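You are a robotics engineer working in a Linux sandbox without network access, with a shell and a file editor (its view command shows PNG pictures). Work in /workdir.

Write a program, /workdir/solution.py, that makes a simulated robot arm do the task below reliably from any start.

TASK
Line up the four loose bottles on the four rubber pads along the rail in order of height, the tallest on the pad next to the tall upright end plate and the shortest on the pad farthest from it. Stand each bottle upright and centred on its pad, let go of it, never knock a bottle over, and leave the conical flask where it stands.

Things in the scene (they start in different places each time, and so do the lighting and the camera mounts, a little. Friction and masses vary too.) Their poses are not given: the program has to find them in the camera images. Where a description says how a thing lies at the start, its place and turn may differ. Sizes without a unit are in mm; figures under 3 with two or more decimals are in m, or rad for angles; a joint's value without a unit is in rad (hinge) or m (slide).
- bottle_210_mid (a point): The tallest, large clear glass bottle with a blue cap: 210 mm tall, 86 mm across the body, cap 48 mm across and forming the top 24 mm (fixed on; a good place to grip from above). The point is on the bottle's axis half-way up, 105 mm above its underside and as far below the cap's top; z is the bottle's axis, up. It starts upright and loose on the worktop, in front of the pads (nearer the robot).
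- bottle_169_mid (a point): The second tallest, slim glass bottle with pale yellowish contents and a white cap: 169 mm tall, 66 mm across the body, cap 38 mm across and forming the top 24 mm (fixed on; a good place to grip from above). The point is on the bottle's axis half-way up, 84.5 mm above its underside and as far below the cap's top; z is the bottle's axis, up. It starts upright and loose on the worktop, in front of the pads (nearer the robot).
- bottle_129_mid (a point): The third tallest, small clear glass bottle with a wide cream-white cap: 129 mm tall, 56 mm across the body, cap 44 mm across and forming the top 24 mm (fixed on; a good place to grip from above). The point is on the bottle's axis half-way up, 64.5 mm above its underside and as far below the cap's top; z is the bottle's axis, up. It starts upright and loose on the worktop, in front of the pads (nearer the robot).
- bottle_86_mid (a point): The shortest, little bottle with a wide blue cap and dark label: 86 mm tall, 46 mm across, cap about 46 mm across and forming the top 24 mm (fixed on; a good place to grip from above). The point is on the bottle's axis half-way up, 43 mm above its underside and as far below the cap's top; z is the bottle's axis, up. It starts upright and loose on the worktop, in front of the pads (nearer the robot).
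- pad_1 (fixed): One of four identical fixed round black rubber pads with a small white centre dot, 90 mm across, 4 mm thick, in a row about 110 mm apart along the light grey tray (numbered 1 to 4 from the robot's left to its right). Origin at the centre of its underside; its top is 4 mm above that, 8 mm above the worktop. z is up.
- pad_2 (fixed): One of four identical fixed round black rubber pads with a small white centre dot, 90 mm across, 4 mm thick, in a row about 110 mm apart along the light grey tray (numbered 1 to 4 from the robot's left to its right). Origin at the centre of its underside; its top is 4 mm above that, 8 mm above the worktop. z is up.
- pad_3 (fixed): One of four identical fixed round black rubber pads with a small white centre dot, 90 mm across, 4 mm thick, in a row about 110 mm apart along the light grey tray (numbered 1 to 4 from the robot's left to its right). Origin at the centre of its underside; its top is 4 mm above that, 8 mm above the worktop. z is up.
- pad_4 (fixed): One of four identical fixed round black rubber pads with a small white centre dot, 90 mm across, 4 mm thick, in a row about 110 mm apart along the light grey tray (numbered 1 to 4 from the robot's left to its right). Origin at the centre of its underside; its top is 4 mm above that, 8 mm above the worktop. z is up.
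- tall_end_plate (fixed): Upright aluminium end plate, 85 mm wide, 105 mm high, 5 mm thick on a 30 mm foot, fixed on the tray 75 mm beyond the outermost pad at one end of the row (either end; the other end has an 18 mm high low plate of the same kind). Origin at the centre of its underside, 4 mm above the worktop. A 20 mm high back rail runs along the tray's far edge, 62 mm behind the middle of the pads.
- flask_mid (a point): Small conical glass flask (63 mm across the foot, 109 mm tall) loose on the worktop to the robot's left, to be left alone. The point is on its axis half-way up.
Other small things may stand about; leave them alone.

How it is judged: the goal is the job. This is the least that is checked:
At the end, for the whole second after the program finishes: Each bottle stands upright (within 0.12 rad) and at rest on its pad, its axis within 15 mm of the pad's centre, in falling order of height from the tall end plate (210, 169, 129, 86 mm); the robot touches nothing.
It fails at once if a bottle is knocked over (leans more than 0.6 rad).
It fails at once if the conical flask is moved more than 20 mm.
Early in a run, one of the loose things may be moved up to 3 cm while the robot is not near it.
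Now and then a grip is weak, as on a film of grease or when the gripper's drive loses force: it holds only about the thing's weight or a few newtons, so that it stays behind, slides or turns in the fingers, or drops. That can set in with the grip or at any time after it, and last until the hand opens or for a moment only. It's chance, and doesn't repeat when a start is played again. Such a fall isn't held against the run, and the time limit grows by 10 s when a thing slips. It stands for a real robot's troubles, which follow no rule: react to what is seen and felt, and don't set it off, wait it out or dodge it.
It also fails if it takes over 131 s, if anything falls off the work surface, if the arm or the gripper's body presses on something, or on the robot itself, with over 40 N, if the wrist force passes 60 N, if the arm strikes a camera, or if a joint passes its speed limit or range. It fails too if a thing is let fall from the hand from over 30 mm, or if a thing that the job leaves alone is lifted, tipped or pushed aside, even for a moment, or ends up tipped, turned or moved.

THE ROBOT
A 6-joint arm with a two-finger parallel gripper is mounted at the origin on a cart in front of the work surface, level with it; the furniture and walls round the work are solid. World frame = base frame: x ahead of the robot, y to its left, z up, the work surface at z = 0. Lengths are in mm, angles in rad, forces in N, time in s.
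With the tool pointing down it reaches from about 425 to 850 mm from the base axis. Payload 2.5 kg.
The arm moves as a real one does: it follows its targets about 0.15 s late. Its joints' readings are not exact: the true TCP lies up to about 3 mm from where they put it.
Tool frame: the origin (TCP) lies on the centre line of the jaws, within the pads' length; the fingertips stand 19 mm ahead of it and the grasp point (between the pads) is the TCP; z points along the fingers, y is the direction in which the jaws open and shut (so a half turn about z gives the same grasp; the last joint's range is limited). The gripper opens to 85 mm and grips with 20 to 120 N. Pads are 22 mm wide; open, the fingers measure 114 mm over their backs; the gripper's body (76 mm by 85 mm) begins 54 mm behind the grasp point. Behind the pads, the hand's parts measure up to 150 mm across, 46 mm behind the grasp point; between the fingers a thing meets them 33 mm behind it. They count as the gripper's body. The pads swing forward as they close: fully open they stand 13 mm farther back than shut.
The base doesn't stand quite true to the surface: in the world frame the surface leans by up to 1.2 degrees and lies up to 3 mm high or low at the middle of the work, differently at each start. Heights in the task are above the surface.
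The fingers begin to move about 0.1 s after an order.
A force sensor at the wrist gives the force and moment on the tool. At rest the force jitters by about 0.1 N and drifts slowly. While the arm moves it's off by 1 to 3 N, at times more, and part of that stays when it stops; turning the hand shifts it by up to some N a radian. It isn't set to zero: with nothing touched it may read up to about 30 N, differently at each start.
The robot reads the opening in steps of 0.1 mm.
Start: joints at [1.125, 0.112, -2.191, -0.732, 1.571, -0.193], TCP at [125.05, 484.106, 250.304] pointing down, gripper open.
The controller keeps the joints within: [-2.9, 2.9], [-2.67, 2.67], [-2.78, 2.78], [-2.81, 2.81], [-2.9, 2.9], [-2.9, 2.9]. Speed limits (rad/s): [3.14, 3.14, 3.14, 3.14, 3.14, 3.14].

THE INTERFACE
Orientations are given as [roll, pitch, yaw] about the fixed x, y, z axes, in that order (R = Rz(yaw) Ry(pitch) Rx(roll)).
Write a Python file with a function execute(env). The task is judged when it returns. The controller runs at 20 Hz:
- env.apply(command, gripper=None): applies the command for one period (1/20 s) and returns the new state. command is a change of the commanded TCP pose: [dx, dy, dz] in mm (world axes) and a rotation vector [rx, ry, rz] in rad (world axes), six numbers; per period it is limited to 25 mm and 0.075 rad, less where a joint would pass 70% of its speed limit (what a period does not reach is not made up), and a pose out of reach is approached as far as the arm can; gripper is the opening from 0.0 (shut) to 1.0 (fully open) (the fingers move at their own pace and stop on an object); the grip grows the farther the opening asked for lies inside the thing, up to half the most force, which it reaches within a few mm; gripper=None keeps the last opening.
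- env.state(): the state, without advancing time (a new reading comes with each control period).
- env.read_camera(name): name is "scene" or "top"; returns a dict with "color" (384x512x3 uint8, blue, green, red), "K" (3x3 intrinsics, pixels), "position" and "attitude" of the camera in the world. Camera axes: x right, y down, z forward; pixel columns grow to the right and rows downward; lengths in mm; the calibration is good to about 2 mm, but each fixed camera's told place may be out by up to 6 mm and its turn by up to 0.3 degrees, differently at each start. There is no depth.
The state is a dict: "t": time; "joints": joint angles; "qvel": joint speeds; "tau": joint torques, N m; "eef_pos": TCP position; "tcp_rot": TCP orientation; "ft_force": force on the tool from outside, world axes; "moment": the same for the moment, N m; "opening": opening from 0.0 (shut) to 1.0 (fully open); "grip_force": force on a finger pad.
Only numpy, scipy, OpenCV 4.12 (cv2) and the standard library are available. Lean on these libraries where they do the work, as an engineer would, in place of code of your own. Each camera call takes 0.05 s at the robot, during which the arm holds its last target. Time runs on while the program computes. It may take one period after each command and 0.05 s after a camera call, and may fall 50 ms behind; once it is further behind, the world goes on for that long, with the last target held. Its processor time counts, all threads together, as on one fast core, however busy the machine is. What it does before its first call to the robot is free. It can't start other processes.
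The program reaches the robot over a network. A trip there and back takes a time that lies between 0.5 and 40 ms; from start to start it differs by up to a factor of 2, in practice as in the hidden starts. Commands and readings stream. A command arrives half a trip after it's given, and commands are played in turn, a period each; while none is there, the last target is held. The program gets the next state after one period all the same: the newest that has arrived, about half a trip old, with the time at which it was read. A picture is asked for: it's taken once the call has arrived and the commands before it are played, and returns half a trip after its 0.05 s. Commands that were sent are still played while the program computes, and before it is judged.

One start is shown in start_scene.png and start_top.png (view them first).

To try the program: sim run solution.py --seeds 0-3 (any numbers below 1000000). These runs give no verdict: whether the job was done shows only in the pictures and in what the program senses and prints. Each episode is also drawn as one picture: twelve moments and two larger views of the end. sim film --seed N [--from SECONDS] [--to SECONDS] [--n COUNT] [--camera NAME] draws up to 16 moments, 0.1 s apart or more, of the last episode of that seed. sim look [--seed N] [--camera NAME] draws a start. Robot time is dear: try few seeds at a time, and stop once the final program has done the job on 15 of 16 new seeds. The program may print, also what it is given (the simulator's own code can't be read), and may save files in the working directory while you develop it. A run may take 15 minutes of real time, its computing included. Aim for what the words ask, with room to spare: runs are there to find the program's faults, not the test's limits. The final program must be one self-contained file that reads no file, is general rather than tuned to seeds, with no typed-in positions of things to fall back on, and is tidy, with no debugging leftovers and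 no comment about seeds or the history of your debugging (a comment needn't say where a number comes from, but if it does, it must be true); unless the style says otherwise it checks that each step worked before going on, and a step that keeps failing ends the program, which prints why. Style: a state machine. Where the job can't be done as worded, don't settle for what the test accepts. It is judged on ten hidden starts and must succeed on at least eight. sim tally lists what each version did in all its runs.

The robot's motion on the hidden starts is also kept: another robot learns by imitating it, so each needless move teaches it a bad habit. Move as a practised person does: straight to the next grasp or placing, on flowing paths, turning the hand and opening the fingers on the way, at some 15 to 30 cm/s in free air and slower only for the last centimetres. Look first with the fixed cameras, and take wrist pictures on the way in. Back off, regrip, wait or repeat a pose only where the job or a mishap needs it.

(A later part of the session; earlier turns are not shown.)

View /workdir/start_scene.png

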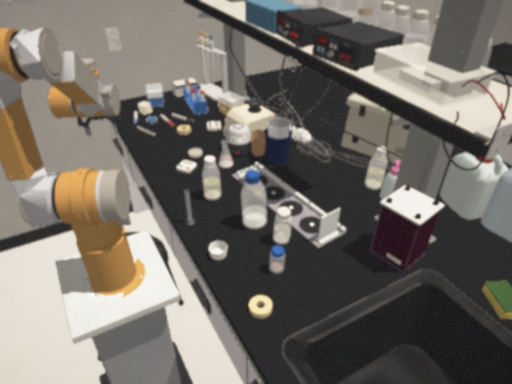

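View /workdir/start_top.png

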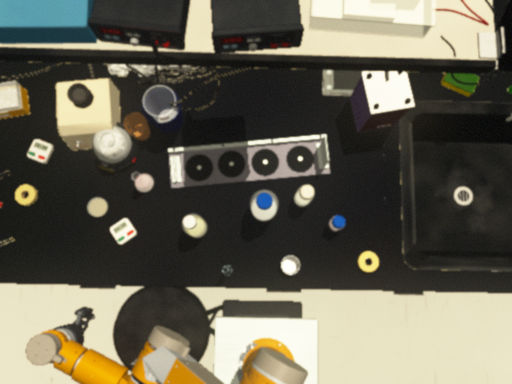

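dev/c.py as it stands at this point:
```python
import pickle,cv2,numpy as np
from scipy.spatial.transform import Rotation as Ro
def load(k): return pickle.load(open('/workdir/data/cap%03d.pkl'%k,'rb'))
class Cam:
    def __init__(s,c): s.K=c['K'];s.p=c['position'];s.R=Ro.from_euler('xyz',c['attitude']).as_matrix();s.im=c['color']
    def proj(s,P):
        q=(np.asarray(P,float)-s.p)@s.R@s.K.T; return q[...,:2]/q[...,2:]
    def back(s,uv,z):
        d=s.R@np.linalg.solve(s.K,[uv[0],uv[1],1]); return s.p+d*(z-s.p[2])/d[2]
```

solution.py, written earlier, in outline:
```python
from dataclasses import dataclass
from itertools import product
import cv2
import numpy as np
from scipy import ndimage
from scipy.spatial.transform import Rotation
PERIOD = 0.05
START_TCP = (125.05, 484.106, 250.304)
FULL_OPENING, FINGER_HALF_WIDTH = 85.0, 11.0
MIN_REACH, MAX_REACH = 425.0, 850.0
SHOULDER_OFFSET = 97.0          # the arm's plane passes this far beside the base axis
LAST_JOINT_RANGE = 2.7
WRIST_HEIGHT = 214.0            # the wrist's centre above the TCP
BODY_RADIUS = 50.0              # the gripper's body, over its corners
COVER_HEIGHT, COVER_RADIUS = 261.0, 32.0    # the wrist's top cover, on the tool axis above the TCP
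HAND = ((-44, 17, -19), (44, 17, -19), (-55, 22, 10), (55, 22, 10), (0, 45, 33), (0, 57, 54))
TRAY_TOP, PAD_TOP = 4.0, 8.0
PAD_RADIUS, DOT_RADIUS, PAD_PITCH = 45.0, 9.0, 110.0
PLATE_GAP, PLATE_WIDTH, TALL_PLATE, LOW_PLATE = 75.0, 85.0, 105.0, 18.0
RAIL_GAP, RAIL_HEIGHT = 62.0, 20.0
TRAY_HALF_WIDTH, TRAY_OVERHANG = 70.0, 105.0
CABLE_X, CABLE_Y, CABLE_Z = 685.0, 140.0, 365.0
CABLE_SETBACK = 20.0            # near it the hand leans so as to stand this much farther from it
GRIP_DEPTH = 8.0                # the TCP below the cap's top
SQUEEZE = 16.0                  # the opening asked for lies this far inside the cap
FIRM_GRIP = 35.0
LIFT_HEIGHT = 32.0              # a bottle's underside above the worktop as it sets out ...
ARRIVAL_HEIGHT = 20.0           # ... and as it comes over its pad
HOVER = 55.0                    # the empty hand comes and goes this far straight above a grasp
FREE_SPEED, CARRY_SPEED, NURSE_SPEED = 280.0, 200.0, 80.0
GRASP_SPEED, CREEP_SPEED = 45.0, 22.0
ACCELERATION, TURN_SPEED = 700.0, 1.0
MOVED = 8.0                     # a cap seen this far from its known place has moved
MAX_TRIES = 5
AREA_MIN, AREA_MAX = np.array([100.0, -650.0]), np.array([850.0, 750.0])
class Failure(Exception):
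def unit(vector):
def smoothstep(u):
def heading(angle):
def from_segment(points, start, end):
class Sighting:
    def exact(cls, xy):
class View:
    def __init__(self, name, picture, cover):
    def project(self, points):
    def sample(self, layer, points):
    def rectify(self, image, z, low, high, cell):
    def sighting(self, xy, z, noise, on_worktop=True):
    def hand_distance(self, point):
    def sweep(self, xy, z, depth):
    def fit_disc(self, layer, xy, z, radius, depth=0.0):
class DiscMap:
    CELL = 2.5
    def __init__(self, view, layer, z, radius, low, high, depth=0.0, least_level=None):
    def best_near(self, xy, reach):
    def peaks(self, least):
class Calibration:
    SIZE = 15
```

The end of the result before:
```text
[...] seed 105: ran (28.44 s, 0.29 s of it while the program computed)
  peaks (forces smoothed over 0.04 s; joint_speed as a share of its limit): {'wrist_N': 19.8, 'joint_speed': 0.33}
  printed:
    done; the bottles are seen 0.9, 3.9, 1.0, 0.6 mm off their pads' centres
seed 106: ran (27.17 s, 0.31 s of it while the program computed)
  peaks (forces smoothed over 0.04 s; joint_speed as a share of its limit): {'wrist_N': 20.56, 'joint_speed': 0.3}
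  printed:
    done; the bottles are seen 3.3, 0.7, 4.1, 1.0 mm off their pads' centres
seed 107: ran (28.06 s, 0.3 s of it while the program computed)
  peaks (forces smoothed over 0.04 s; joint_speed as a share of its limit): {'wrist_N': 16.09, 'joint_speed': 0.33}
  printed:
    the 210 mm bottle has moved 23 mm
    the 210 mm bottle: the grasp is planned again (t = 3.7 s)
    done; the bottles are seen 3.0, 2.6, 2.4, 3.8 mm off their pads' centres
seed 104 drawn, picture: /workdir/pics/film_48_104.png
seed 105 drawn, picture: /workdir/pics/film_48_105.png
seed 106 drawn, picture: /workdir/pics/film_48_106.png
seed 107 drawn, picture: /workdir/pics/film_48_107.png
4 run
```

```bash
cd /workdir && cat > dev/ends.py <<'E'
import sys,cv2,numpy as np
cv2.imwrite('/workdir/pics/ends.png',np.vstack([cv2.imread(f)[675:] for f in sys.argv[1:]]))
E
python3 dev/ends.py pics/film_48_10[4-7].png
```

View /workdir/pics/ends.png

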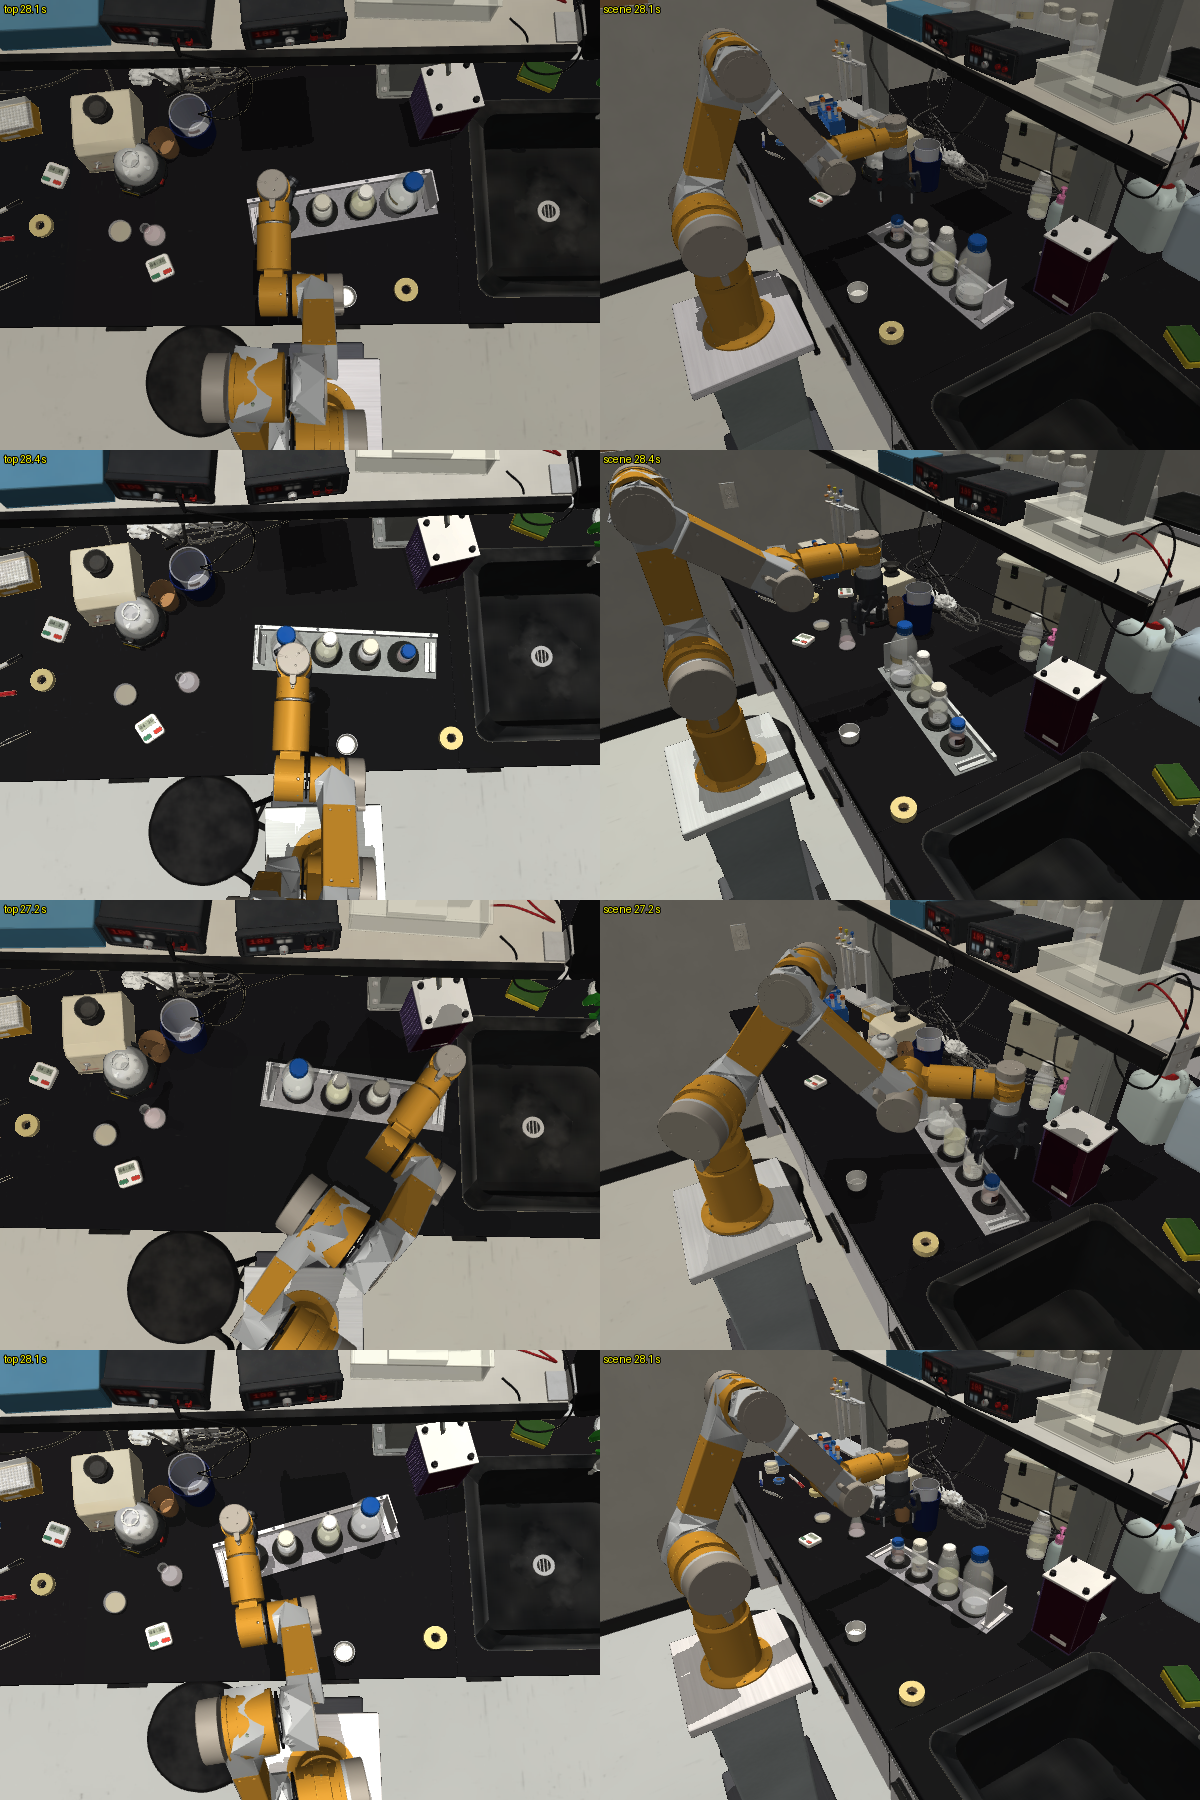

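```bash
cd /workdir && sim run solution.py --seeds 108-111 | tee /tmp/o; python3 dev/ends.py $(grep -o '/workdir/pics/film[^ ]*png' /tmp/o)
```

View /workdir/pics/ends.png

```text
seed 108: ran (32.06 s, 0.36 s of it while the program computed)
  peaks (forces smoothed over 0.04 s; joint_speed as a share of its limit): {'wrist_N': 18.22, 'joint_speed': 0.31}
  printed:
    the 210 mm bottle: it slipped (t = 5.8 s)
    done; the bottles are seen 5.3, 1.9, 1.5, 2.1 mm off their pads' centres
seed 109: ran (28.02 s, 0.3 s of it while the program computed)
  peaks (forces smoothed over 0.04 s; joint_speed as a share of its limit): {'wrist_N': 19.98, 'joint_speed': 0.26}
  printed:
    done; the bottles are seen 4.3, 4.2, 2.7, 1.3 mm off their pads' centres
seed 110: ran (33.01 s, 0.31 s of it while the program computed)
  peaks (forces smoothed over 0.04 s; joint_speed as a share of its limit): {'wrist_N': 42.7, 'joint_speed': 0.25}
  printed:
    the 129 mm bottle: it slipped (t = 16.2 s)
    the 129 mm bottle: it slipped (t = 18.1 s)
    done; the bottles are seen 1.9, 3.8, 3.0, 1.8 mm off their pads' centres
seed 111: ran (2.92 s, 0.95 s of it while the program computed)
  peaks (forces smoothed over 0.04 s; joint_speed as a share of its limit): {'wrist_N': 0.04, 'joint_speed': 0.0}
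  printed:
    stopped: the 129 mm bottle is not to be seen
seed 108 drawn, picture: /workdir/pics/film_52_108.png
seed 109 drawn, picture: /workdir/pics/film_52_109.png
seed 110 drawn, picture: /workdir/pics/film_52_110.png
4 run
```

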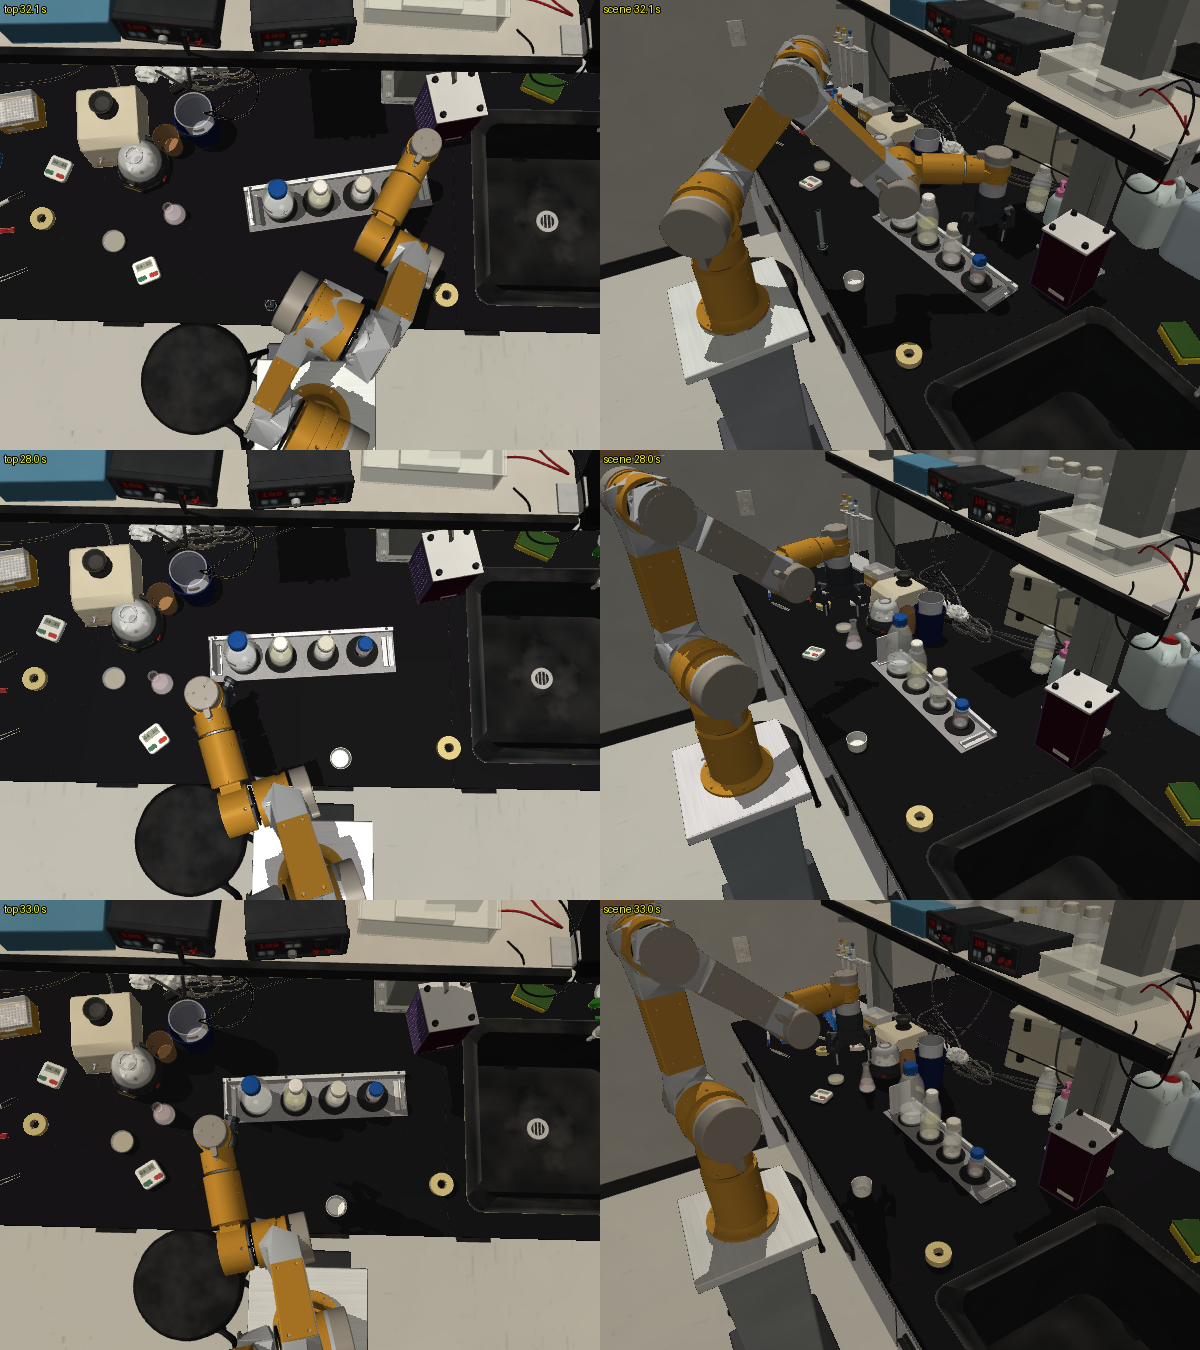

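```bash
cd /workdir && cat dev/cap.py dev/off.py; ls data | head -30; sim look --seed 111
```

```text
import numpy as np, pickle, os, time
def execute(env):
    s=env.state()
    d={'state':s}
    for n in ('scene','top'):
        d[n]=[env.read_camera(n) for i in range(2)]
    k=len([f for f in os.listdir('/workdir/data') if f.startswith('cap')])
    pickle.dump(d,open('/workdir/data/cap%03d.pkl'%k,'wb'))
import sys,time; sys.path.insert(0,'/workdir')
from c import load,pickle,cv2,np
import solution as S
truth='LLRLRRLLLRRRRLLLRLRL'
om=S.Calibration.match; res=[]
def m(s,a,b):
    res.append((a,b)); om(s,a,b)
S.Calibration.match=m
ot=S.World.tall_plate_score; ts=[]
def t(*a): ts.append(ot(*a)); return ts[-1]
S.World.tall_plate_score=staticmethod(t)
ims=[]
for k in range(20):
    d=load(k);res.clear()
    t0=time.process_time();w=S.World(S.View('top',d['top'][0],np.zeros(3)),S.View('scene',d['scene'][0],np.zeros(3)));t1=time.process_time()-t0
    print(k,truth[k],'L' if w.pads[0].xy[1]>w.pads[3].xy[1] else 'R',np.round(ts[-2:],2),'%.2fs'%t1,'res',*['%.1f'%np.linalg.norm(w.at(a)-w.at(b)) for a,b in res],'tab',(w.calibration.errors[12:]*[1,57,57]).round(1),'corr',(w.at(w.pads[0])-w.pads[0].xy).round(1))
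    im=cv2.cvtColor(w.heights().clip(0,255).astype('u1'),8); im=cv2.resize(im,None,fx=2,fy=2,interpolation=0)
    pose=np.r_[S.START_TCP,1.318,0];o=''
    for b in w.bottles:
        t0=time.process_time()
        P=S.Planner(w,b);J=S.Job.__new__(S.Job);J.world=w;J.bottle=b;J.arm=type('A',(),{'yaw':pose[3]});g=J.grasp_pose(P)
        l,c=S.Planner(w).free_route(pose,g,0 if b.height==210 else 55,55);p1=S.timed(l,280,45);t1=time.process_time()
        g2=P.turn_for(np.r_[w.cap_goal(b),g[2]+8],g[3],g[4]);l2,c2=P.carry_route(g,g2,b);p2=S.timed(l2,200,22,26);t2=time.process_time()
        o+=' | y%.1f/%.1f p%.2f cl%.0f/%.0f lift%.0f room%.0f %.1f+%.1fs %d+%dms'%(g[3],g2[3],g[4],min(99,P.clearance(g)),min(99,P.clearance(g2)),l2[5,2]-g[2],P.clearance(l2[1:-1],b).min(),len(p1)/20,len(p2)/20,1e3*(t1-t0),1e3*(t2-t1))+(' BAD' if max(c,c2)>1e4 else '')
        for L,col in((l,(255,128,0)),(l2,(0,255,0) if l2[5,2]-g[2]<35 else (0,0,255))): cv2.polylines(im,[(((L[:,:2]-S.AREA_MIN)/2.5)[:,::-1]).astype('i4')],False,col)
        b.cap=S.Sighting(g2[:2],np.zeros((2,15)),1);b.support=8;pose=g2
    print('   ',o)
    ims.append(im[::-1,::-1][:280,40:520])
cv2.imwrite('../pics/t.png',np.vstack([np.hstack(ims[i:i+4]) for i in range(0,20,4)]))
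cap000.pkl
cap001.pkl
cap002.pkl
cap003.pkl
cap004.pkl
cap005.pkl
cap006.pkl
cap007.pkl
cap008.pkl
cap009.pkl
cap010.pkl
cap011.pkl
cap012.pkl
cap013.pkl
cap014.pkl
cap015.pkl
cap016.pkl
cap017.pkl
cap018.pkl
cap019.pkl
ex.pkl
run06612.pkl
run14798.pkl
run21583.pkl
run35223.pkl
run36085.pkl
run47139.pkl
run48902.pkl
run52882.pkl
run94791.pkl
picture: /workdir/pics/look_3.png
```

View /workdir/pics/look_3.png

```bash
cd /workdir && sim run dev/cap.py --seeds 111 | tail -3; sim film --seed 110 --from 15.6 --to 19.0 --n 16
```

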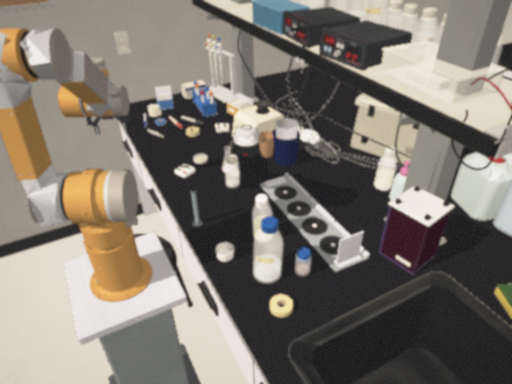

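```text
seed 111: ran (1.57 s)
  peaks (forces smoothed over 0.04 s; joint_speed as a share of its limit): {'wrist_N': 0.04, 'joint_speed': 0.0}
1 run
picture: /workdir/pics/part_11_110.png
```

```bash
cd /workdir/dev && cat > p111.py <<'E'
import sys; sys.path.insert(0,'/workdir')
from c import load,pickle,cv2,np
import solution as S
d=load(int(sys.argv[1]))
top,sc=S.View('top',d['top'][0],np.zeros(3)),S.View('scene',d['scene'][0],np.zeros(3))
b=S.Bottle(129,28,22,'white')
for v,o in((top,sc),(sc,top)):
    for xy,s in b.cap_map(v,S.AREA_MIN,S.AREA_MAX).peaks(0.4)[:8]:
        print(v.name,xy,round(s,2),b.cap_map(o,xy-15,xy+15).best_near(xy,15),v.project(np.r_[xy,126]).round())
cv2.imwrite('../pics/t.png',np.hstack([cv2.resize(d['top'][0]['color'][100:300,80:340],None,fx=3,fy=3),cv2.resize(d['scene'][0]['color'][110:310,170:330],None,fx=3,fy=3)]))
E
python3 p111.py 20
```

View /workdir/pics/t.png

View /workdir/pics/part_11_110.png

```text
top [312.5 -62.5] 0.8 (array([297.5, -77.5]), 0.0) [302. 260.]
top [467.5 -57.5] 0.7 (array([467.5, -65. ]), 0.3777594566345215) [298. 207.]
top [355.  407.5] 0.67 (array([340. , 392.5]), -0.0) [141. 249.]
top [520.  357.5] 0.67 (array([505. , 342.5]), 0.0) [158. 193.]
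top [620. 675.] 0.65 (array([605., 660.]), 0.0) [ 54. 163.]
top [837.5 635. ] 0.63 (array([822.5, 620. ]), -0.0) [69. 94.]
top [377.5 415. ] 0.63 (array([362.5, 400. ]), -0.0) [138. 242.]
top [630.  702.5] 0.62 (array([615. , 687.5]), 0.0) [ 45. 160.]
scene [487.5   7.5] 0.76 (array([472.5,  -7.5]), -0.0) [261. 197.]
scene [ 435. -325.] 0.74 (array([ 420., -340.]), 0.0) [302. 269.]
scene [ 272.5 -175. ] 0.7 (array([ 257.5, -190. ]), -0.0) [224. 255.]
scene [440. 130.] 0.67 (array([425., 115.]), 0.0) [232. 183.]
scene [ 527.5 -242.5] 0.62 (array([ 512.5, -257.5]), 0.0) [313. 239.]
scene [340. 285.] 0.6 (array([325., 270.]), 0.0) [190. 169.]
scene [397.5 332.5] 0.58 (array([382.5, 317.5]), -0.0) [200. 159.]
scene [ 285.  -142.5] 0.57 (array([ 270. , -157.5]), -0.0) [224. 246.]
```

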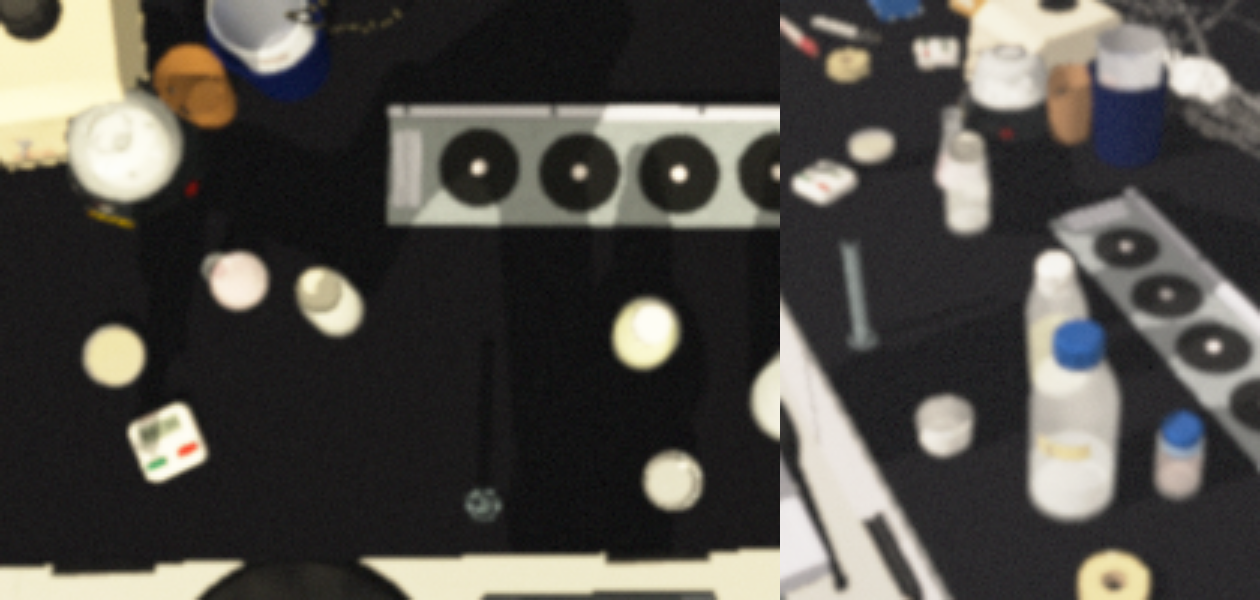

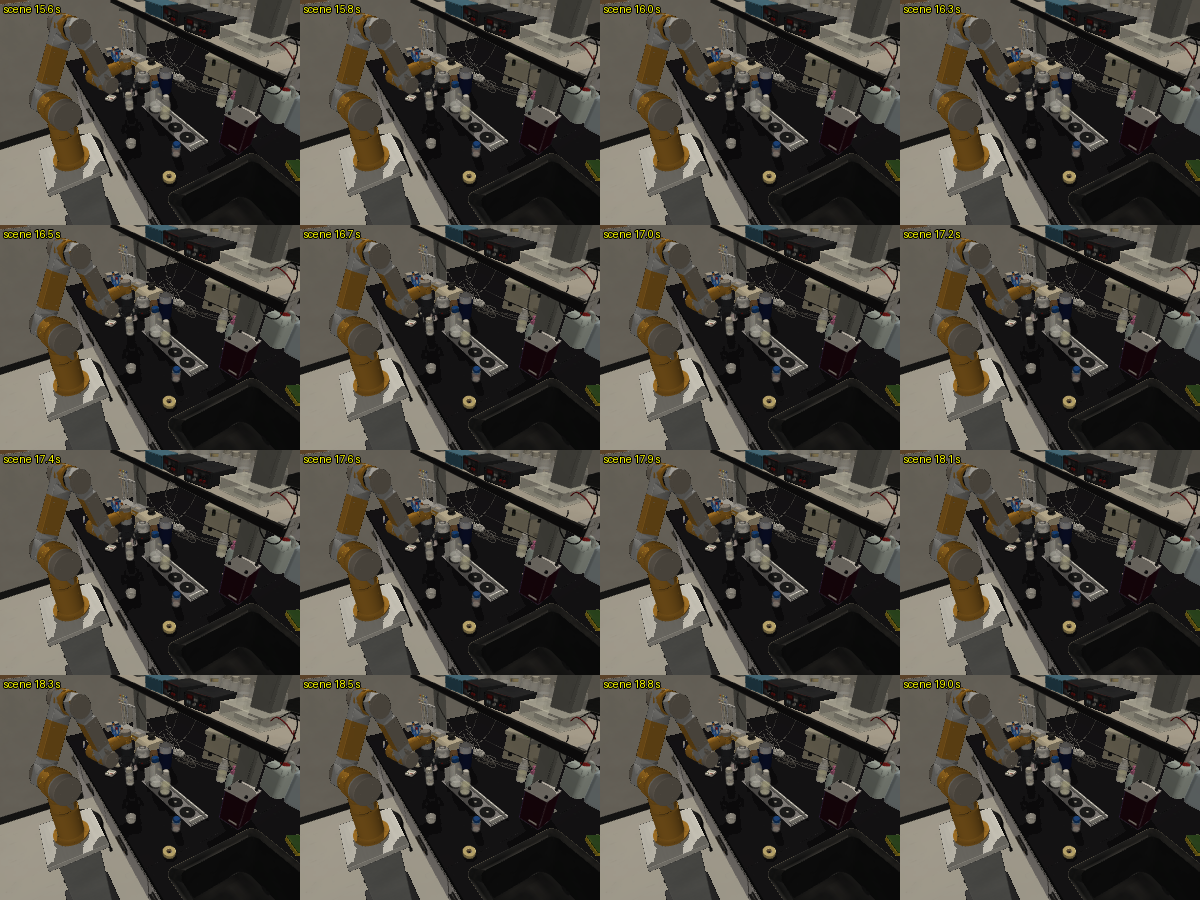

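```bash
cd /workdir && for s in 200-209 210-219 220-229 230-239; do sim run dev/cap.py --seeds $s | tail -1; done; ls data/cap* | wc -l; cd dev; cat c.py | head -20; cat trk.py; cat > all.py <<'E'
import sys; sys.path.insert(0,'/workdir')
from c import load,pickle,cv2,np
import solution as S,glob
for k in range(len(glob.glob('../data/cap*'))):
    d=load(k)
    top,sc=S.View('top',d['top'][0],np.zeros(3)),S.View('scene',d['scene'][0],np.zeros(3))
    try: w=S.World(top,sc)
    except S.Failure as f: print(k,f); continue
    o=[]
    for b in w.bottles:
        xy=w.at(b.cap)
        o.append('%4.0f,%4.0f '%tuple(xy)+'/'.join('%.2f'%b.cap_map(v,xy-20,xy+20).best_near(w.expect(v,xy,b.rim),8)[1] for v in(top,sc)))
    print(k,' | '.join(o))
E
python3 all.py
```

```text
10 run
10 run
10 run
10 run
61
import pickle,cv2,numpy as np
from scipy.spatial.transform import Rotation as Ro
def load(k): return pickle.load(open('/workdir/data/cap%03d.pkl'%k,'rb'))
class Cam:
    def __init__(s,c): s.K=c['K'];s.p=c['position'];s.R=Ro.from_euler('xyz',c['attitude']).as_matrix();s.im=c['color']
    def proj(s,P):
        q=(np.asarray(P,float)-s.p)@s.R@s.K.T; return q[...,:2]/q[...,2:]
    def back(s,uv,z):
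        d=s.R@np.linalg.solve(s.K,[uv[0],uv[1],1]); return s.p+d*(z-s.p[2])/d[2]
import sys; sys.path.insert(0,'/workdir')
from c import *
import solution as S
L=pickle.load(open('../data/run%s.pkl'%sys.argv[1],'rb'))
P=L['pics'];w=S.World(S.View('top',P[1][1],0),S.View('scene',P[0][1],0));ims=[]
for n,p,s,cov in P[2:]:
    st=[x for x in L['states'] if x[0]<=s['t']-.02][-1];w.calibration.errors=st[4];v=S.View(n,p,cov);o='';row=[]
    for b,(xy,rim,ch) in zip(w.bottles,st[3]):
        b.support=rim+3-b.height;e=w.expect(v,xy,rim);m=b.cap_map(v,e-40,e+40);a,sa=m.best_near(e,38);c,sc=m.best_near(e,5)
        o+=' | %.2f %.2f@%2.0f %4.1f'%(sc,sa,np.linalg.norm(a-e),np.linalg.norm(b.sight_cap(v,c).xy-e))
        u=v.project(np.r_[e,rim]);row.append(cv2.resize(cv2.getRectSubPix(p['color'],(36,36),tuple(u)),None,fx=2.5,fy=2.5,interpolation=2))
    print('%.1f'%s['t'],n[:3],st[1][:5],st[2],o);ims.append(np.vstack(row))
cv2.imwrite('../pics/t.png',np.hstack(ims[:11]) if len(ims)<12 else np.vstack([np.hstack((ims+[ims[0]*0]*30)[i:i+20]) for i in range(0,len(ims),20)]))
0  502,  32 0.87/0.78 |  458,-143 0.83/0.75 |  463, 241 0.81/0.65 |  425,-360 0.89/0.82
1  452, 124 0.86/0.72 |  539, 212 0.85/0.77 |  471,-143 0.79/0.82 |  382,-183 0.88/0.75
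2  463,  16 0.87/0.78 |  465,-205 0.85/0.77 |  487, 203 0.80/0.73 |  496, -92 0.88/0.73
3  481,  94 0.88/0.75 |  503, 260 0.87/0.79 |  483, -59 0.80/0.83 |  399,-133 0.88/0.76
4  393, 225 0.88/0.75 |  480,-261 0.86/0.80 |  464,   6 0.80/0.78 |  435,-101 0.89/0.78
5  416,  85 0.88/0.75 |  503, 226 0.85/0.79 |  528,-112 0.85/0.75 |  519,-356 0.89/0.80
6  461,-100 0.86/0.77 |  353,-349 0.86/0.86 |  450, 247 0.85/0.76 |  428,  93 0.88/0.75
7  468,  14 0.87/0.73 |  471,-113 0.83/0.77 |  514,-363 0.88/0.69 |  483, 234 0.88/0.72
8  427, -33 0.87/0.73 |  493,-132 0.84/0.78 |  412, 172 0.81/0.82 |  409,-286 0.90/0.79
9  465, -38 0.85/0.74 |  506,-336 0.88/0.75 |  441, 261 0.79/0.71 |  439,-190 0.87/0.74
10  334, 336 0.85/0.74 |  433, 158 0.81/0.74 |  475,-336 0.88/0.83 |  430,-142 0.88/0.78
11  470, -68 0.85/0.69 |  500, 356 0.89/0.76 |  472,  40 0.83/0.60 |  396,-346 0.89/0.78
12  436,-211 0.87/0.77 |  505,  -9 0.81/0.73 |  489, 248 0.84/0.74 |  480, 143 0.88/0.68
13  509,   3 0.86/0.70 |  370, 337 0.83/0.76 |  475, 173 0.80/0.77 |  395,-291 0.88/0.79
14  429,  68 0.87/0.75 |  427,-128 0.77/0.84 |  414, 163 0.77/0.81 |  424,-223 0.87/0.78
15  465, -95 0.88/0.78 |  455,  20 0.77/0.81 |  454, 186 0.83/0.80 |  388,-168 0.89/0.77
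16  411,-183 0.86/0.63 |  361,-313 0.87/0.74 |  431, 331 0.84/0.66 |  470, -16 0.87/0.55
17  499,  18 0.87/0.74 |  423, 127 0.78/0.66 |  490, 311 0.83/0.78 |  392,-222 0.88/0.81
18  452, 133 0.84/0.71 |  506, 304 0.86/0.78 |  469,-261 0.83/0.81 |  448, -74 0.88/0.77
19  515, -99 0.86/0.77 |  419,-341 0.88/0.85 |  360, 316 0.83/0.78 |  427,  86 0.87/0.77
20 the 129 mm bottle is not to be seen
21  492,  82 0.86/0.71 |  521,-149 0.84/0.76 |  379, 208 0.79/0.80 |  477,-264 0.89/0.79
22  433,  32 0.86/0.79 |  409,-154 0.81/0.74 |  460, -63 0.84/0.75 |  382, 339 0.89/0.73
23  437, -25 0.86/0.76 |  517,-207 0.83/0.76 |  551, 211 0.82/0.74 |  549,-284 0.89/0.79
24  487, 343 0.85/0.72 |  447,-304 0.87/0.77 |  449, -47 0.81/0.73 |  470,  54 0.89/0.76
25  481,-322 0.89/0.77 |  522, 203 0.84/0.72 |  478,  22 0.80/0.76 |  385, 305 0.88/0.72
26  479,  17 0.82/0.72 |  335, 344 0.82/0.71 |  456,-334 0.82/0.78 |  480, -98 0.88/0.75
27  406,-234 0.87/0.77 |  508,-202 0.87/0.79 |  473, 305 0.85/0.73 |  520, 159 0.89/0.73
28  449,  19 0.83/0.75 |  407,-122 0.83/0.68 |  420,-353 0.85/0.84 |  450, 140 0.87/0.72
29  455,-171 0.86/0.77 |  465,  12 0.78/0.74 |  420, 200 0.80/0.80 |  519, -52 0.88/0.51
30  526,-196 0.87/0.78 |  372, 239 0.84/0.68 |  473,  95 0.79/0.68 |  473, -39 0.87/0.78
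31  442,-296 0.88/0.78 |  514, 136 0.83/0.69 |  556,-166 0.85/0.78 |  518, -31 0.87/0.77
32  452,-282 0.88/0.76 |  403, 170 0.79/0.66 |  474, 309 0.82/0.76 |  452,-169 0.86/0.78
33  446, 138 0.86/0.71 |  395, 324 0.79/0.70 |  432,-181 0.82/0.77 |  374,-238 0.88/0.74
34  476,   4 0.85/0.71 |  382, 178 0.79/0.80 |  510,-131 0.84/0.74 |  456, 283 0.88/0.45
35  358,-253 0.86/0.80 |  451,-184 0.86/0.77 |  440,   4 0.80/0.77 |  362, 376 0.88/0.71
36  436,-186 0.83/0.80 |  446,  -3 0.80/0.81 |  326, 366 0.83/0.79 |  456, 114 0.88/0.75
37  448,-268 0.87/0.78 |  477, 119 0.82/0.80 |  412,-152 0.83/0.85 |  346, 322 0.88/0.75
38  463,-104 0.86/0.77 |  486,  29 0.81/0.75 |  419, 324 0.82/0.75 |  454,-319 0.86/0.81
39  369, 270 0.88/0.76 |  439,-197 0.81/0.80 |  469,  63 0.82/0.81 |  467, -46 0.89/0.75
40  476, 171 0.87/0.65 |  345, 360 0.86/0.80 |  515, -52 0.82/0.73 |  445,-181 0.88/0.78
41  406, 121 0.83/0.67 |  323,-287 0.85/0.80 |  463, -92 0.83/0.75 |  447, 331 0.89/0.57
42  482, -38 0.83/0.72 |  455,  79 0.80/0.78 |  380, 267 0.83/0.63 |  404,-152 0.86/0.78
43  472,-190 0.86/0.78 |  375, 348 0.84/0.78 |  468, -37 0.81/0.82 |  432,  94 0.86/0.75
44  485,-352 0.86/0.78 |  441, -13 0.80/0.78 |  383, 232 0.82/0.63 |  449, 162 0.85/0.73
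45  414,-250 0.87/0.68 |  509, 232 0.86/0.80 |  432, -38 0.80/0.85 |  436,-137 0.86/0.51
46  419,-324 0.88/0.80 |  532,-200 0.86/0.80 |  419, 294 0.85/0.68 |  488,  49 0.89/0.77
47  491, 168 0.87/0.76 |  492, 359 0.85/0.76 |  547,-351 0.86/0.62 |  462, -91 0.88/0.78
48  493,-127 0.84/0.78 |  427,  -4 0.76/0.81 |  412, 137 0.79/0.80 |  545,-383 0.87/0.76
49  423,-169 0.87/0.74 |  512,-253 0.88/0.79 |  502,  14 0.83/0.62 |  464, 337 0.88/0.69
50  354,-371 0.88/0.81 |  482,-110 0.81/0.70 |  425,  77 0.79/0.73 |  461, 182 0.87/0.73
51  539,   1 0.84/0.73 |  424,-326 0.88/0.79 |  471,-174 0.84/0.73 |  512, 314 0.87/0.70
52  431, 328 0.89/0.72 |  468,-179 0.84/0.77 |  465,  87 0.79/0.60 |  384,-220 0.89/0.78
53  502,-126 0.89/0.77 |  473, 165 0.77/0.54 |  452,-293 0.85/0.79 |  475,  75 0.89/0.68
54  390,-156 0.89/0.76 |  417, 293 0.82/0.68 |  425,  17 0.80/0.81 |  479, 155 0.89/0.72
55  426, 251 0.88/0.71 |  548,  31 0.82/0.81 |  526, 155 0.84/0.80 |  475,-286 0.88/0.79
56  512, 116 0.86/0.74 |  446,-126 0.83/0.84 |  348,-306 0.86/0.81 |  426, 141 0.89/0.75
57 the 129 mm bottle is not to be seen
58  454, -88 0.86/0.77 |  473,  86 0.81/0.82 |  458,-199 0.81/0.82 |  482, 312 0.88/0.71
59  365,-230 0.86/0.78 |  465,  23 0.78/0.80 |  448, 235 0.83/0.74 |  468,-171 0.89/0.75
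60  488, 187 0.88/0.77 |  489, 346 0.87/0.80 |  426, -59 0.83/0.86 |  338,-341 0.89/0.82
```

```bash
cd /workdir/dev && python3 p111.py 57
```

View /workdir/pics/t.png

```text
top [315. -65.] 0.76 (array([300., -80.]), -0.0) [295. 256.]
top [ 480.  -147.5] 0.72 (array([ 465. , -162.5]), 0.346687376499176) [320. 200.]
top [505. 365.] 0.71 (array([490. , 357.5]), 0.3613607883453369) [149. 196.]
top [622.5 682.5] 0.64 (array([607.5, 667.5]), -0.0) [ 46. 161.]
top [845.  642.5] 0.63 (array([830. , 627.5]), -0.0) [62. 92.]
top [755.  317.5] 0.62 (array([740. , 302.5]), 0.0) [166. 116.]
top [632.5 710. ] 0.62 (array([617.5, 695. ]), -0.0) [ 37. 158.]
top [ 550.  -172.5] 0.6 (array([ 562.5, -180. ]), 0.3314867317676544) [328. 176.]
scene [505.  -77.5] 0.72 (array([490. , -92.5]), -0.0) [274. 204.]
scene [ 295. -150.] 0.68 (array([ 280., -165.]), -0.0) [224. 237.]
scene [282.5 145. ] 0.66 (array([267.5, 130. ]), -0.0) [186. 187.]
scene [ 272.5 -175. ] 0.63 (array([ 257.5, -190. ]), -0.0) [221. 245.]
scene [467.5 250. ] 0.61 (array([452.5, 235. ]), -0.0) [223. 160.]
scene [300. 205.] 0.59 (array([285., 190.]), 0.0) [185. 177.]
scene [ 410.  -232.5] 0.59 (array([ 395. , -247.5]), -0.0) [272. 242.]
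scene [ 502.5 -272.5] 0.58 (array([ 487.5, -287.5]), -0.0) [306. 240.]
```

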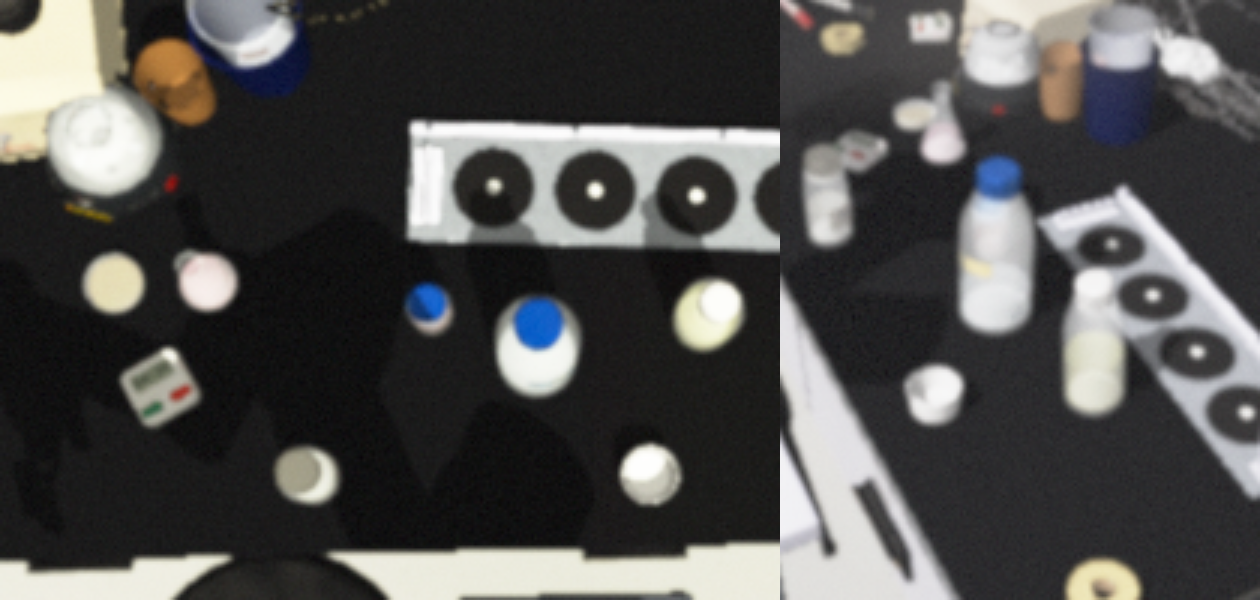

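```bash
cd /workdir/dev && cp ../solution.py v10.py && cat > pf.py <<'E'
import sys; sys.path.insert(0,'/workdir')
from c import load,pickle,cv2,np
import v10 as S,glob
class PF(S.DiscMap):
    def __init__(self, view, layer, z, radius, low, high, lev=110):
        cells = radius / self.CELL
        size = int(cells) + 3
        self.low = low - size * self.CELL
        image = view.rectify(view.layers[layer], z, self.low, high + size * self.CELL, self.CELL)
        slopes = [cv2.Sobel(image, cv2.CV_32F, *order, scale=1 / 8) for order in ((0, 1), (1, 0))]
        steepness = cv2.magnitude(*slopes) + 5
        outward = np.moveaxis(np.mgrid[-size:size + 1, -size:size + 1], 0, -1)
        distance = np.linalg.norm(outward, axis=-1) + 1e-6
        rim = np.exp(-0.5 * ((distance - cells) / 0.6) ** 2)
        rim /= rim.sum()*distance**2
        sc=sum(cv2.filter2D(slopes[i]*slopes[j]/steepness**2,-1,rim*outward[...,i]*outward[...,j]) for i in(0,1) for j in (0,1))
        score=np.sqrt(np.maximum(sc,0))*(cv2.GaussianBlur(image, (0, 0), cells / 3) > lev)
        self.score = np.pad(score[size:-size, size:-size], size)
for k in range(61):
    d=load(k)
    top,sc=S.View('top',d['top'][0],np.zeros(3)),S.View('scene',d['scene'][0],np.zeros(3))
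    w=S.World.__new__(S.World);w.calibration=S.Calibration();w.find_pads(top,sc)
    o=[]
    for b in (S.Bottle(169,33,19,'white'),S.Bottle(129,28,22,'white')):
        c=[]
        m2=PF(sc,'white',b.rim,b.cap_radius,S.AREA_MIN,S.AREA_MAX)
        for xy,s in PF(top,'white',b.rim,b.cap_radius,S.AREA_MIN,S.AREA_MAX).peaks(.55):
            if np.linalg.norm(xy)<375: continue
            e=w.expect(sc,w.at(top.sighting(xy,b.rim,1)),b.rim)
            c.append((s+m2.best_near(e,10)[1],s,xy))
        c.sort(key=lambda x:-x[0])
        o.append('  '.join('%4.0f,%4.0f %.2f(%.2f)'%(*x[2],x[0],x[1]) for x in c[:2]))
    print(k,' | '.join(o))
E
python3 pf.py
```

```text
0  455,-138 1.59(0.83)   830,-158 1.24(0.68) |  460, 248 1.49(0.82)   538, 395 1.33(0.76)
1  542, 212 1.63(0.86)   468,-138 1.28(0.81) |  472,-145 1.63(0.80)   550, 218 1.31(0.80)
2  468,-208 1.63(0.85)   480, 198 1.38(0.81) |  488, 202 1.55(0.81)   390,-315 1.42(0.74)
3  510, 260 1.66(0.87)   390,-120 1.33(0.76) |  490, -60 1.64(0.81)   518, 265 1.27(0.83)
4  480,-258 1.66(0.85)   458,   8 1.35(0.80) |  465,   8 1.60(0.82)   485,-268 1.40(0.82)
5  502, 228 1.65(0.86)   520,-108 1.35(0.84) |  528,-112 1.62(0.85)   510, 232 1.32(0.82)
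6  355,-352 1.72(0.87)   445, 238 1.36(0.85) |  452, 245 1.63(0.86)   498, 348 1.34(0.77)
7  475,-112 1.63(0.85)   510,-350 1.47(0.87) |  518,-362 1.62(0.89)   482,-118 1.37(0.80)
8  490,-132 1.63(0.85)   395,-265 1.35(0.74) |  410, 172 1.64(0.82)   498,-138 1.31(0.81)
9  502,-335 1.63(0.88)   368,-290 1.30(0.72) |  440, 262 1.53(0.81)   372,-295 1.41(0.73)
10  438, 158 1.56(0.82)   365,-282 1.46(0.72) |  480,-340 1.70(0.88)   445, 160 1.35(0.78)
11  498, 355 1.66(0.89)   465,  40 1.43(0.86) |  472,  40 1.46(0.85)   510, 475 1.29(0.76)
12  502,  -8 1.56(0.82)   455, 135 1.31(0.72) |  488, 250 1.60(0.85)   462, 138 1.34(0.82)
13  370, 335 1.61(0.84)   468, 168 1.46(0.82) |  475, 172 1.60(0.82)   372, 340 1.28(0.79)
14  430,-128 1.62(0.78)   392,-298 1.38(0.71) |  418, 165 1.60(0.78)   382,-312 1.44(0.73)
15  455,  18 1.60(0.78)   378,-158 1.32(0.73) |  452, 182 1.64(0.84)   460,  15 1.35(0.76)
16  358,-310 1.61(0.87)   425, 322 1.43(0.85) |  430, 332 1.52(0.85)   482,-335 1.36(0.73)
17  422, 130 1.48(0.79)   482, 305 1.40(0.84) |  490, 315 1.63(0.85)   368,-272 1.43(0.73)
18  505, 308 1.64(0.86)   460,-250 1.38(0.84) |  468,-258 1.65(0.85)   518, 392 1.41(0.77)
19  425,-338 1.73(0.88)   835,-162 1.27(0.68) |  365, 320 1.63(0.84)   430,-348 1.41(0.84)
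20  462, -52 1.48(0.73)   505, 268 1.31(0.75) |  508, 275 1.38(0.80)   512, 355 1.27(0.71)
21  528,-150 1.62(0.86)   840,-170 1.24(0.68) |  385, 210 1.61(0.80)   535,-155 1.34(0.80)
22  408,-150 1.55(0.81)   452, -58 1.36(0.83) |  460, -60 1.60(0.84)   372, 328 1.45(0.80)
23  510,-205 1.60(0.83)   832,-155 1.25(0.66) |  545, 212 1.57(0.82)   520,-210 1.31(0.78)
24  445,-310 1.66(0.88)   440, -50 1.38(0.81) |  448, -52 1.56(0.82)   452,-320 1.41(0.85)
25  525, 202 1.57(0.84)   838,-175 1.29(0.68) |  480,  20 1.59(0.82)   375, 288 1.42(0.77)
26  335, 342 1.57(0.83)   832,-168 1.28(0.68) |  458,-335 1.62(0.82)   340, 352 1.33(0.77)
27  505,-202 1.67(0.88)   440, 272 1.30(0.72) |  470, 308 1.60(0.86)   512,-210 1.36(0.82)
28  408,-122 1.54(0.84)   830,-168 1.27(0.67) |  420,-352 1.70(0.86)   412,-128 1.29(0.77)
29  462,  12 1.53(0.79)   835,-168 1.25(0.68) |  420, 200 1.62(0.81)   548, 378 1.32(0.79)
30  375, 238 1.55(0.84)   595,-200 1.25(0.69) |  478,  92 1.51(0.80)   378, 238 1.28(0.78)
31  512, 138 1.53(0.84)   545,-158 1.39(0.86) |  555,-165 1.65(0.86)   520, 140 1.31(0.79)
32  405, 168 1.48(0.80)   838,-170 1.27(0.68) |  475, 308 1.60(0.83)   458, 282 1.37(0.72)
33  398, 328 1.54(0.80)   348,-302 1.42(0.72) |  435,-180 1.62(0.84)   420, 398 1.42(0.69)
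34  385, 170 1.61(0.80)   505,-132 1.42(0.84) |  515,-140 1.60(0.85)   390, 175 1.32(0.77)
35  452,-185 1.63(0.86)   435,   5 1.32(0.82) |  440,   5 1.58(0.81)   455,-188 1.37(0.80)
36  442,  -2 1.63(0.82)   318, 328 1.40(0.68) |  320, 368 1.63(0.84)   320, 342 1.30(0.71)
37  475, 120 1.62(0.81)   330,-285 1.46(0.73) |  412,-155 1.69(0.84)   482, 122 1.31(0.78)
38  490,  28 1.57(0.81)   418, 318 1.45(0.85) |  422, 325 1.60(0.84)   495,  28 1.34(0.77)
39  440,-202 1.62(0.82)   452, -42 1.25(0.73) |  470,  60 1.66(0.84)   412, 418 1.29(0.69)
40  345, 362 1.67(0.86)   360,-318 1.47(0.73) |  518, -50 1.58(0.84)   438,-165 1.53(0.80)
41  322,-282 1.67(0.85)   455, -85 1.40(0.84) |  462, -88 1.59(0.84)   325,-292 1.33(0.81)
42  452,  80 1.60(0.81)   375, 260 1.32(0.84) |  378, 268 1.52(0.84)   338,-275 1.38(0.73)
43  370, 350 1.63(0.84)   385,-278 1.24(0.72) |  462, -35 1.64(0.82)   375, 422 1.48(0.69)
44  440, -15 1.60(0.81)   378, 225 1.33(0.84) |  382, 232 1.51(0.82)   445, -18 1.28(0.75)
45  510, 232 1.67(0.86)   338,-330 1.30(0.72) |  435, -38 1.67(0.82)   515, 238 1.34(0.81)
46  530,-198 1.67(0.87)   412, 290 1.43(0.86) |  418, 295 1.55(0.86)   540,-205 1.33(0.83)
47  495, 358 1.63(0.85)   542,-342 1.24(0.86) |  550,-355 1.52(0.86)   500, 368 1.33(0.81)
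48  428,  -2 1.59(0.77)   512,-338 1.28(0.68) |  412, 140 1.61(0.81)   432,  -2 1.33(0.75)
49  515,-252 1.68(0.88)   498,  12 1.34(0.85) |  505,  12 1.49(0.84)   522,-260 1.41(0.83)
50  478,-108 1.54(0.82)   418,  80 1.41(0.81) |  422,  82 1.54(0.80)   405,-225 1.39(0.73)
51  428,-330 1.69(0.89)   470,-172 1.29(0.84) |  475,-180 1.59(0.84)   432,-342 1.35(0.84)
52  468,-182 1.61(0.84)   460,  82 1.31(0.81) |  468,  85 1.43(0.81)   475,-188 1.34(0.80)
53  470, 172 1.38(0.79)   828,-160 1.26(0.69) |  448,-285 1.67(0.86)   475, 178 1.30(0.74)
54  412, 290 1.53(0.83)   418,  15 1.35(0.79) |  422,  15 1.63(0.81)   418, 298 1.34(0.79)
55  555,  32 1.64(0.83)   500, 135 1.24(0.68) |  532, 158 1.64(0.84)   562,  32 1.27(0.77)
56  448,-128 1.68(0.84)   838,-172 1.26(0.68) |  348,-308 1.69(0.87)   452,-132 1.37(0.80)
57  472,-142 1.51(0.79)   830,-175 1.27(0.69) |  322, 275 1.32(0.79)   480,-148 1.27(0.74)
58  472,  88 1.65(0.82)   388,-320 1.46(0.72) |  458,-198 1.65(0.82)   480,  90 1.30(0.77)
59  460,  25 1.60(0.80)   438, 230 1.38(0.84) |  442, 238 1.58(0.83)   475, 352 1.30(0.77)
60  490, 340 1.68(0.87)   332,-320 1.47(0.74) |  430, -62 1.69(0.83)   512, 410 1.57(0.76)
```

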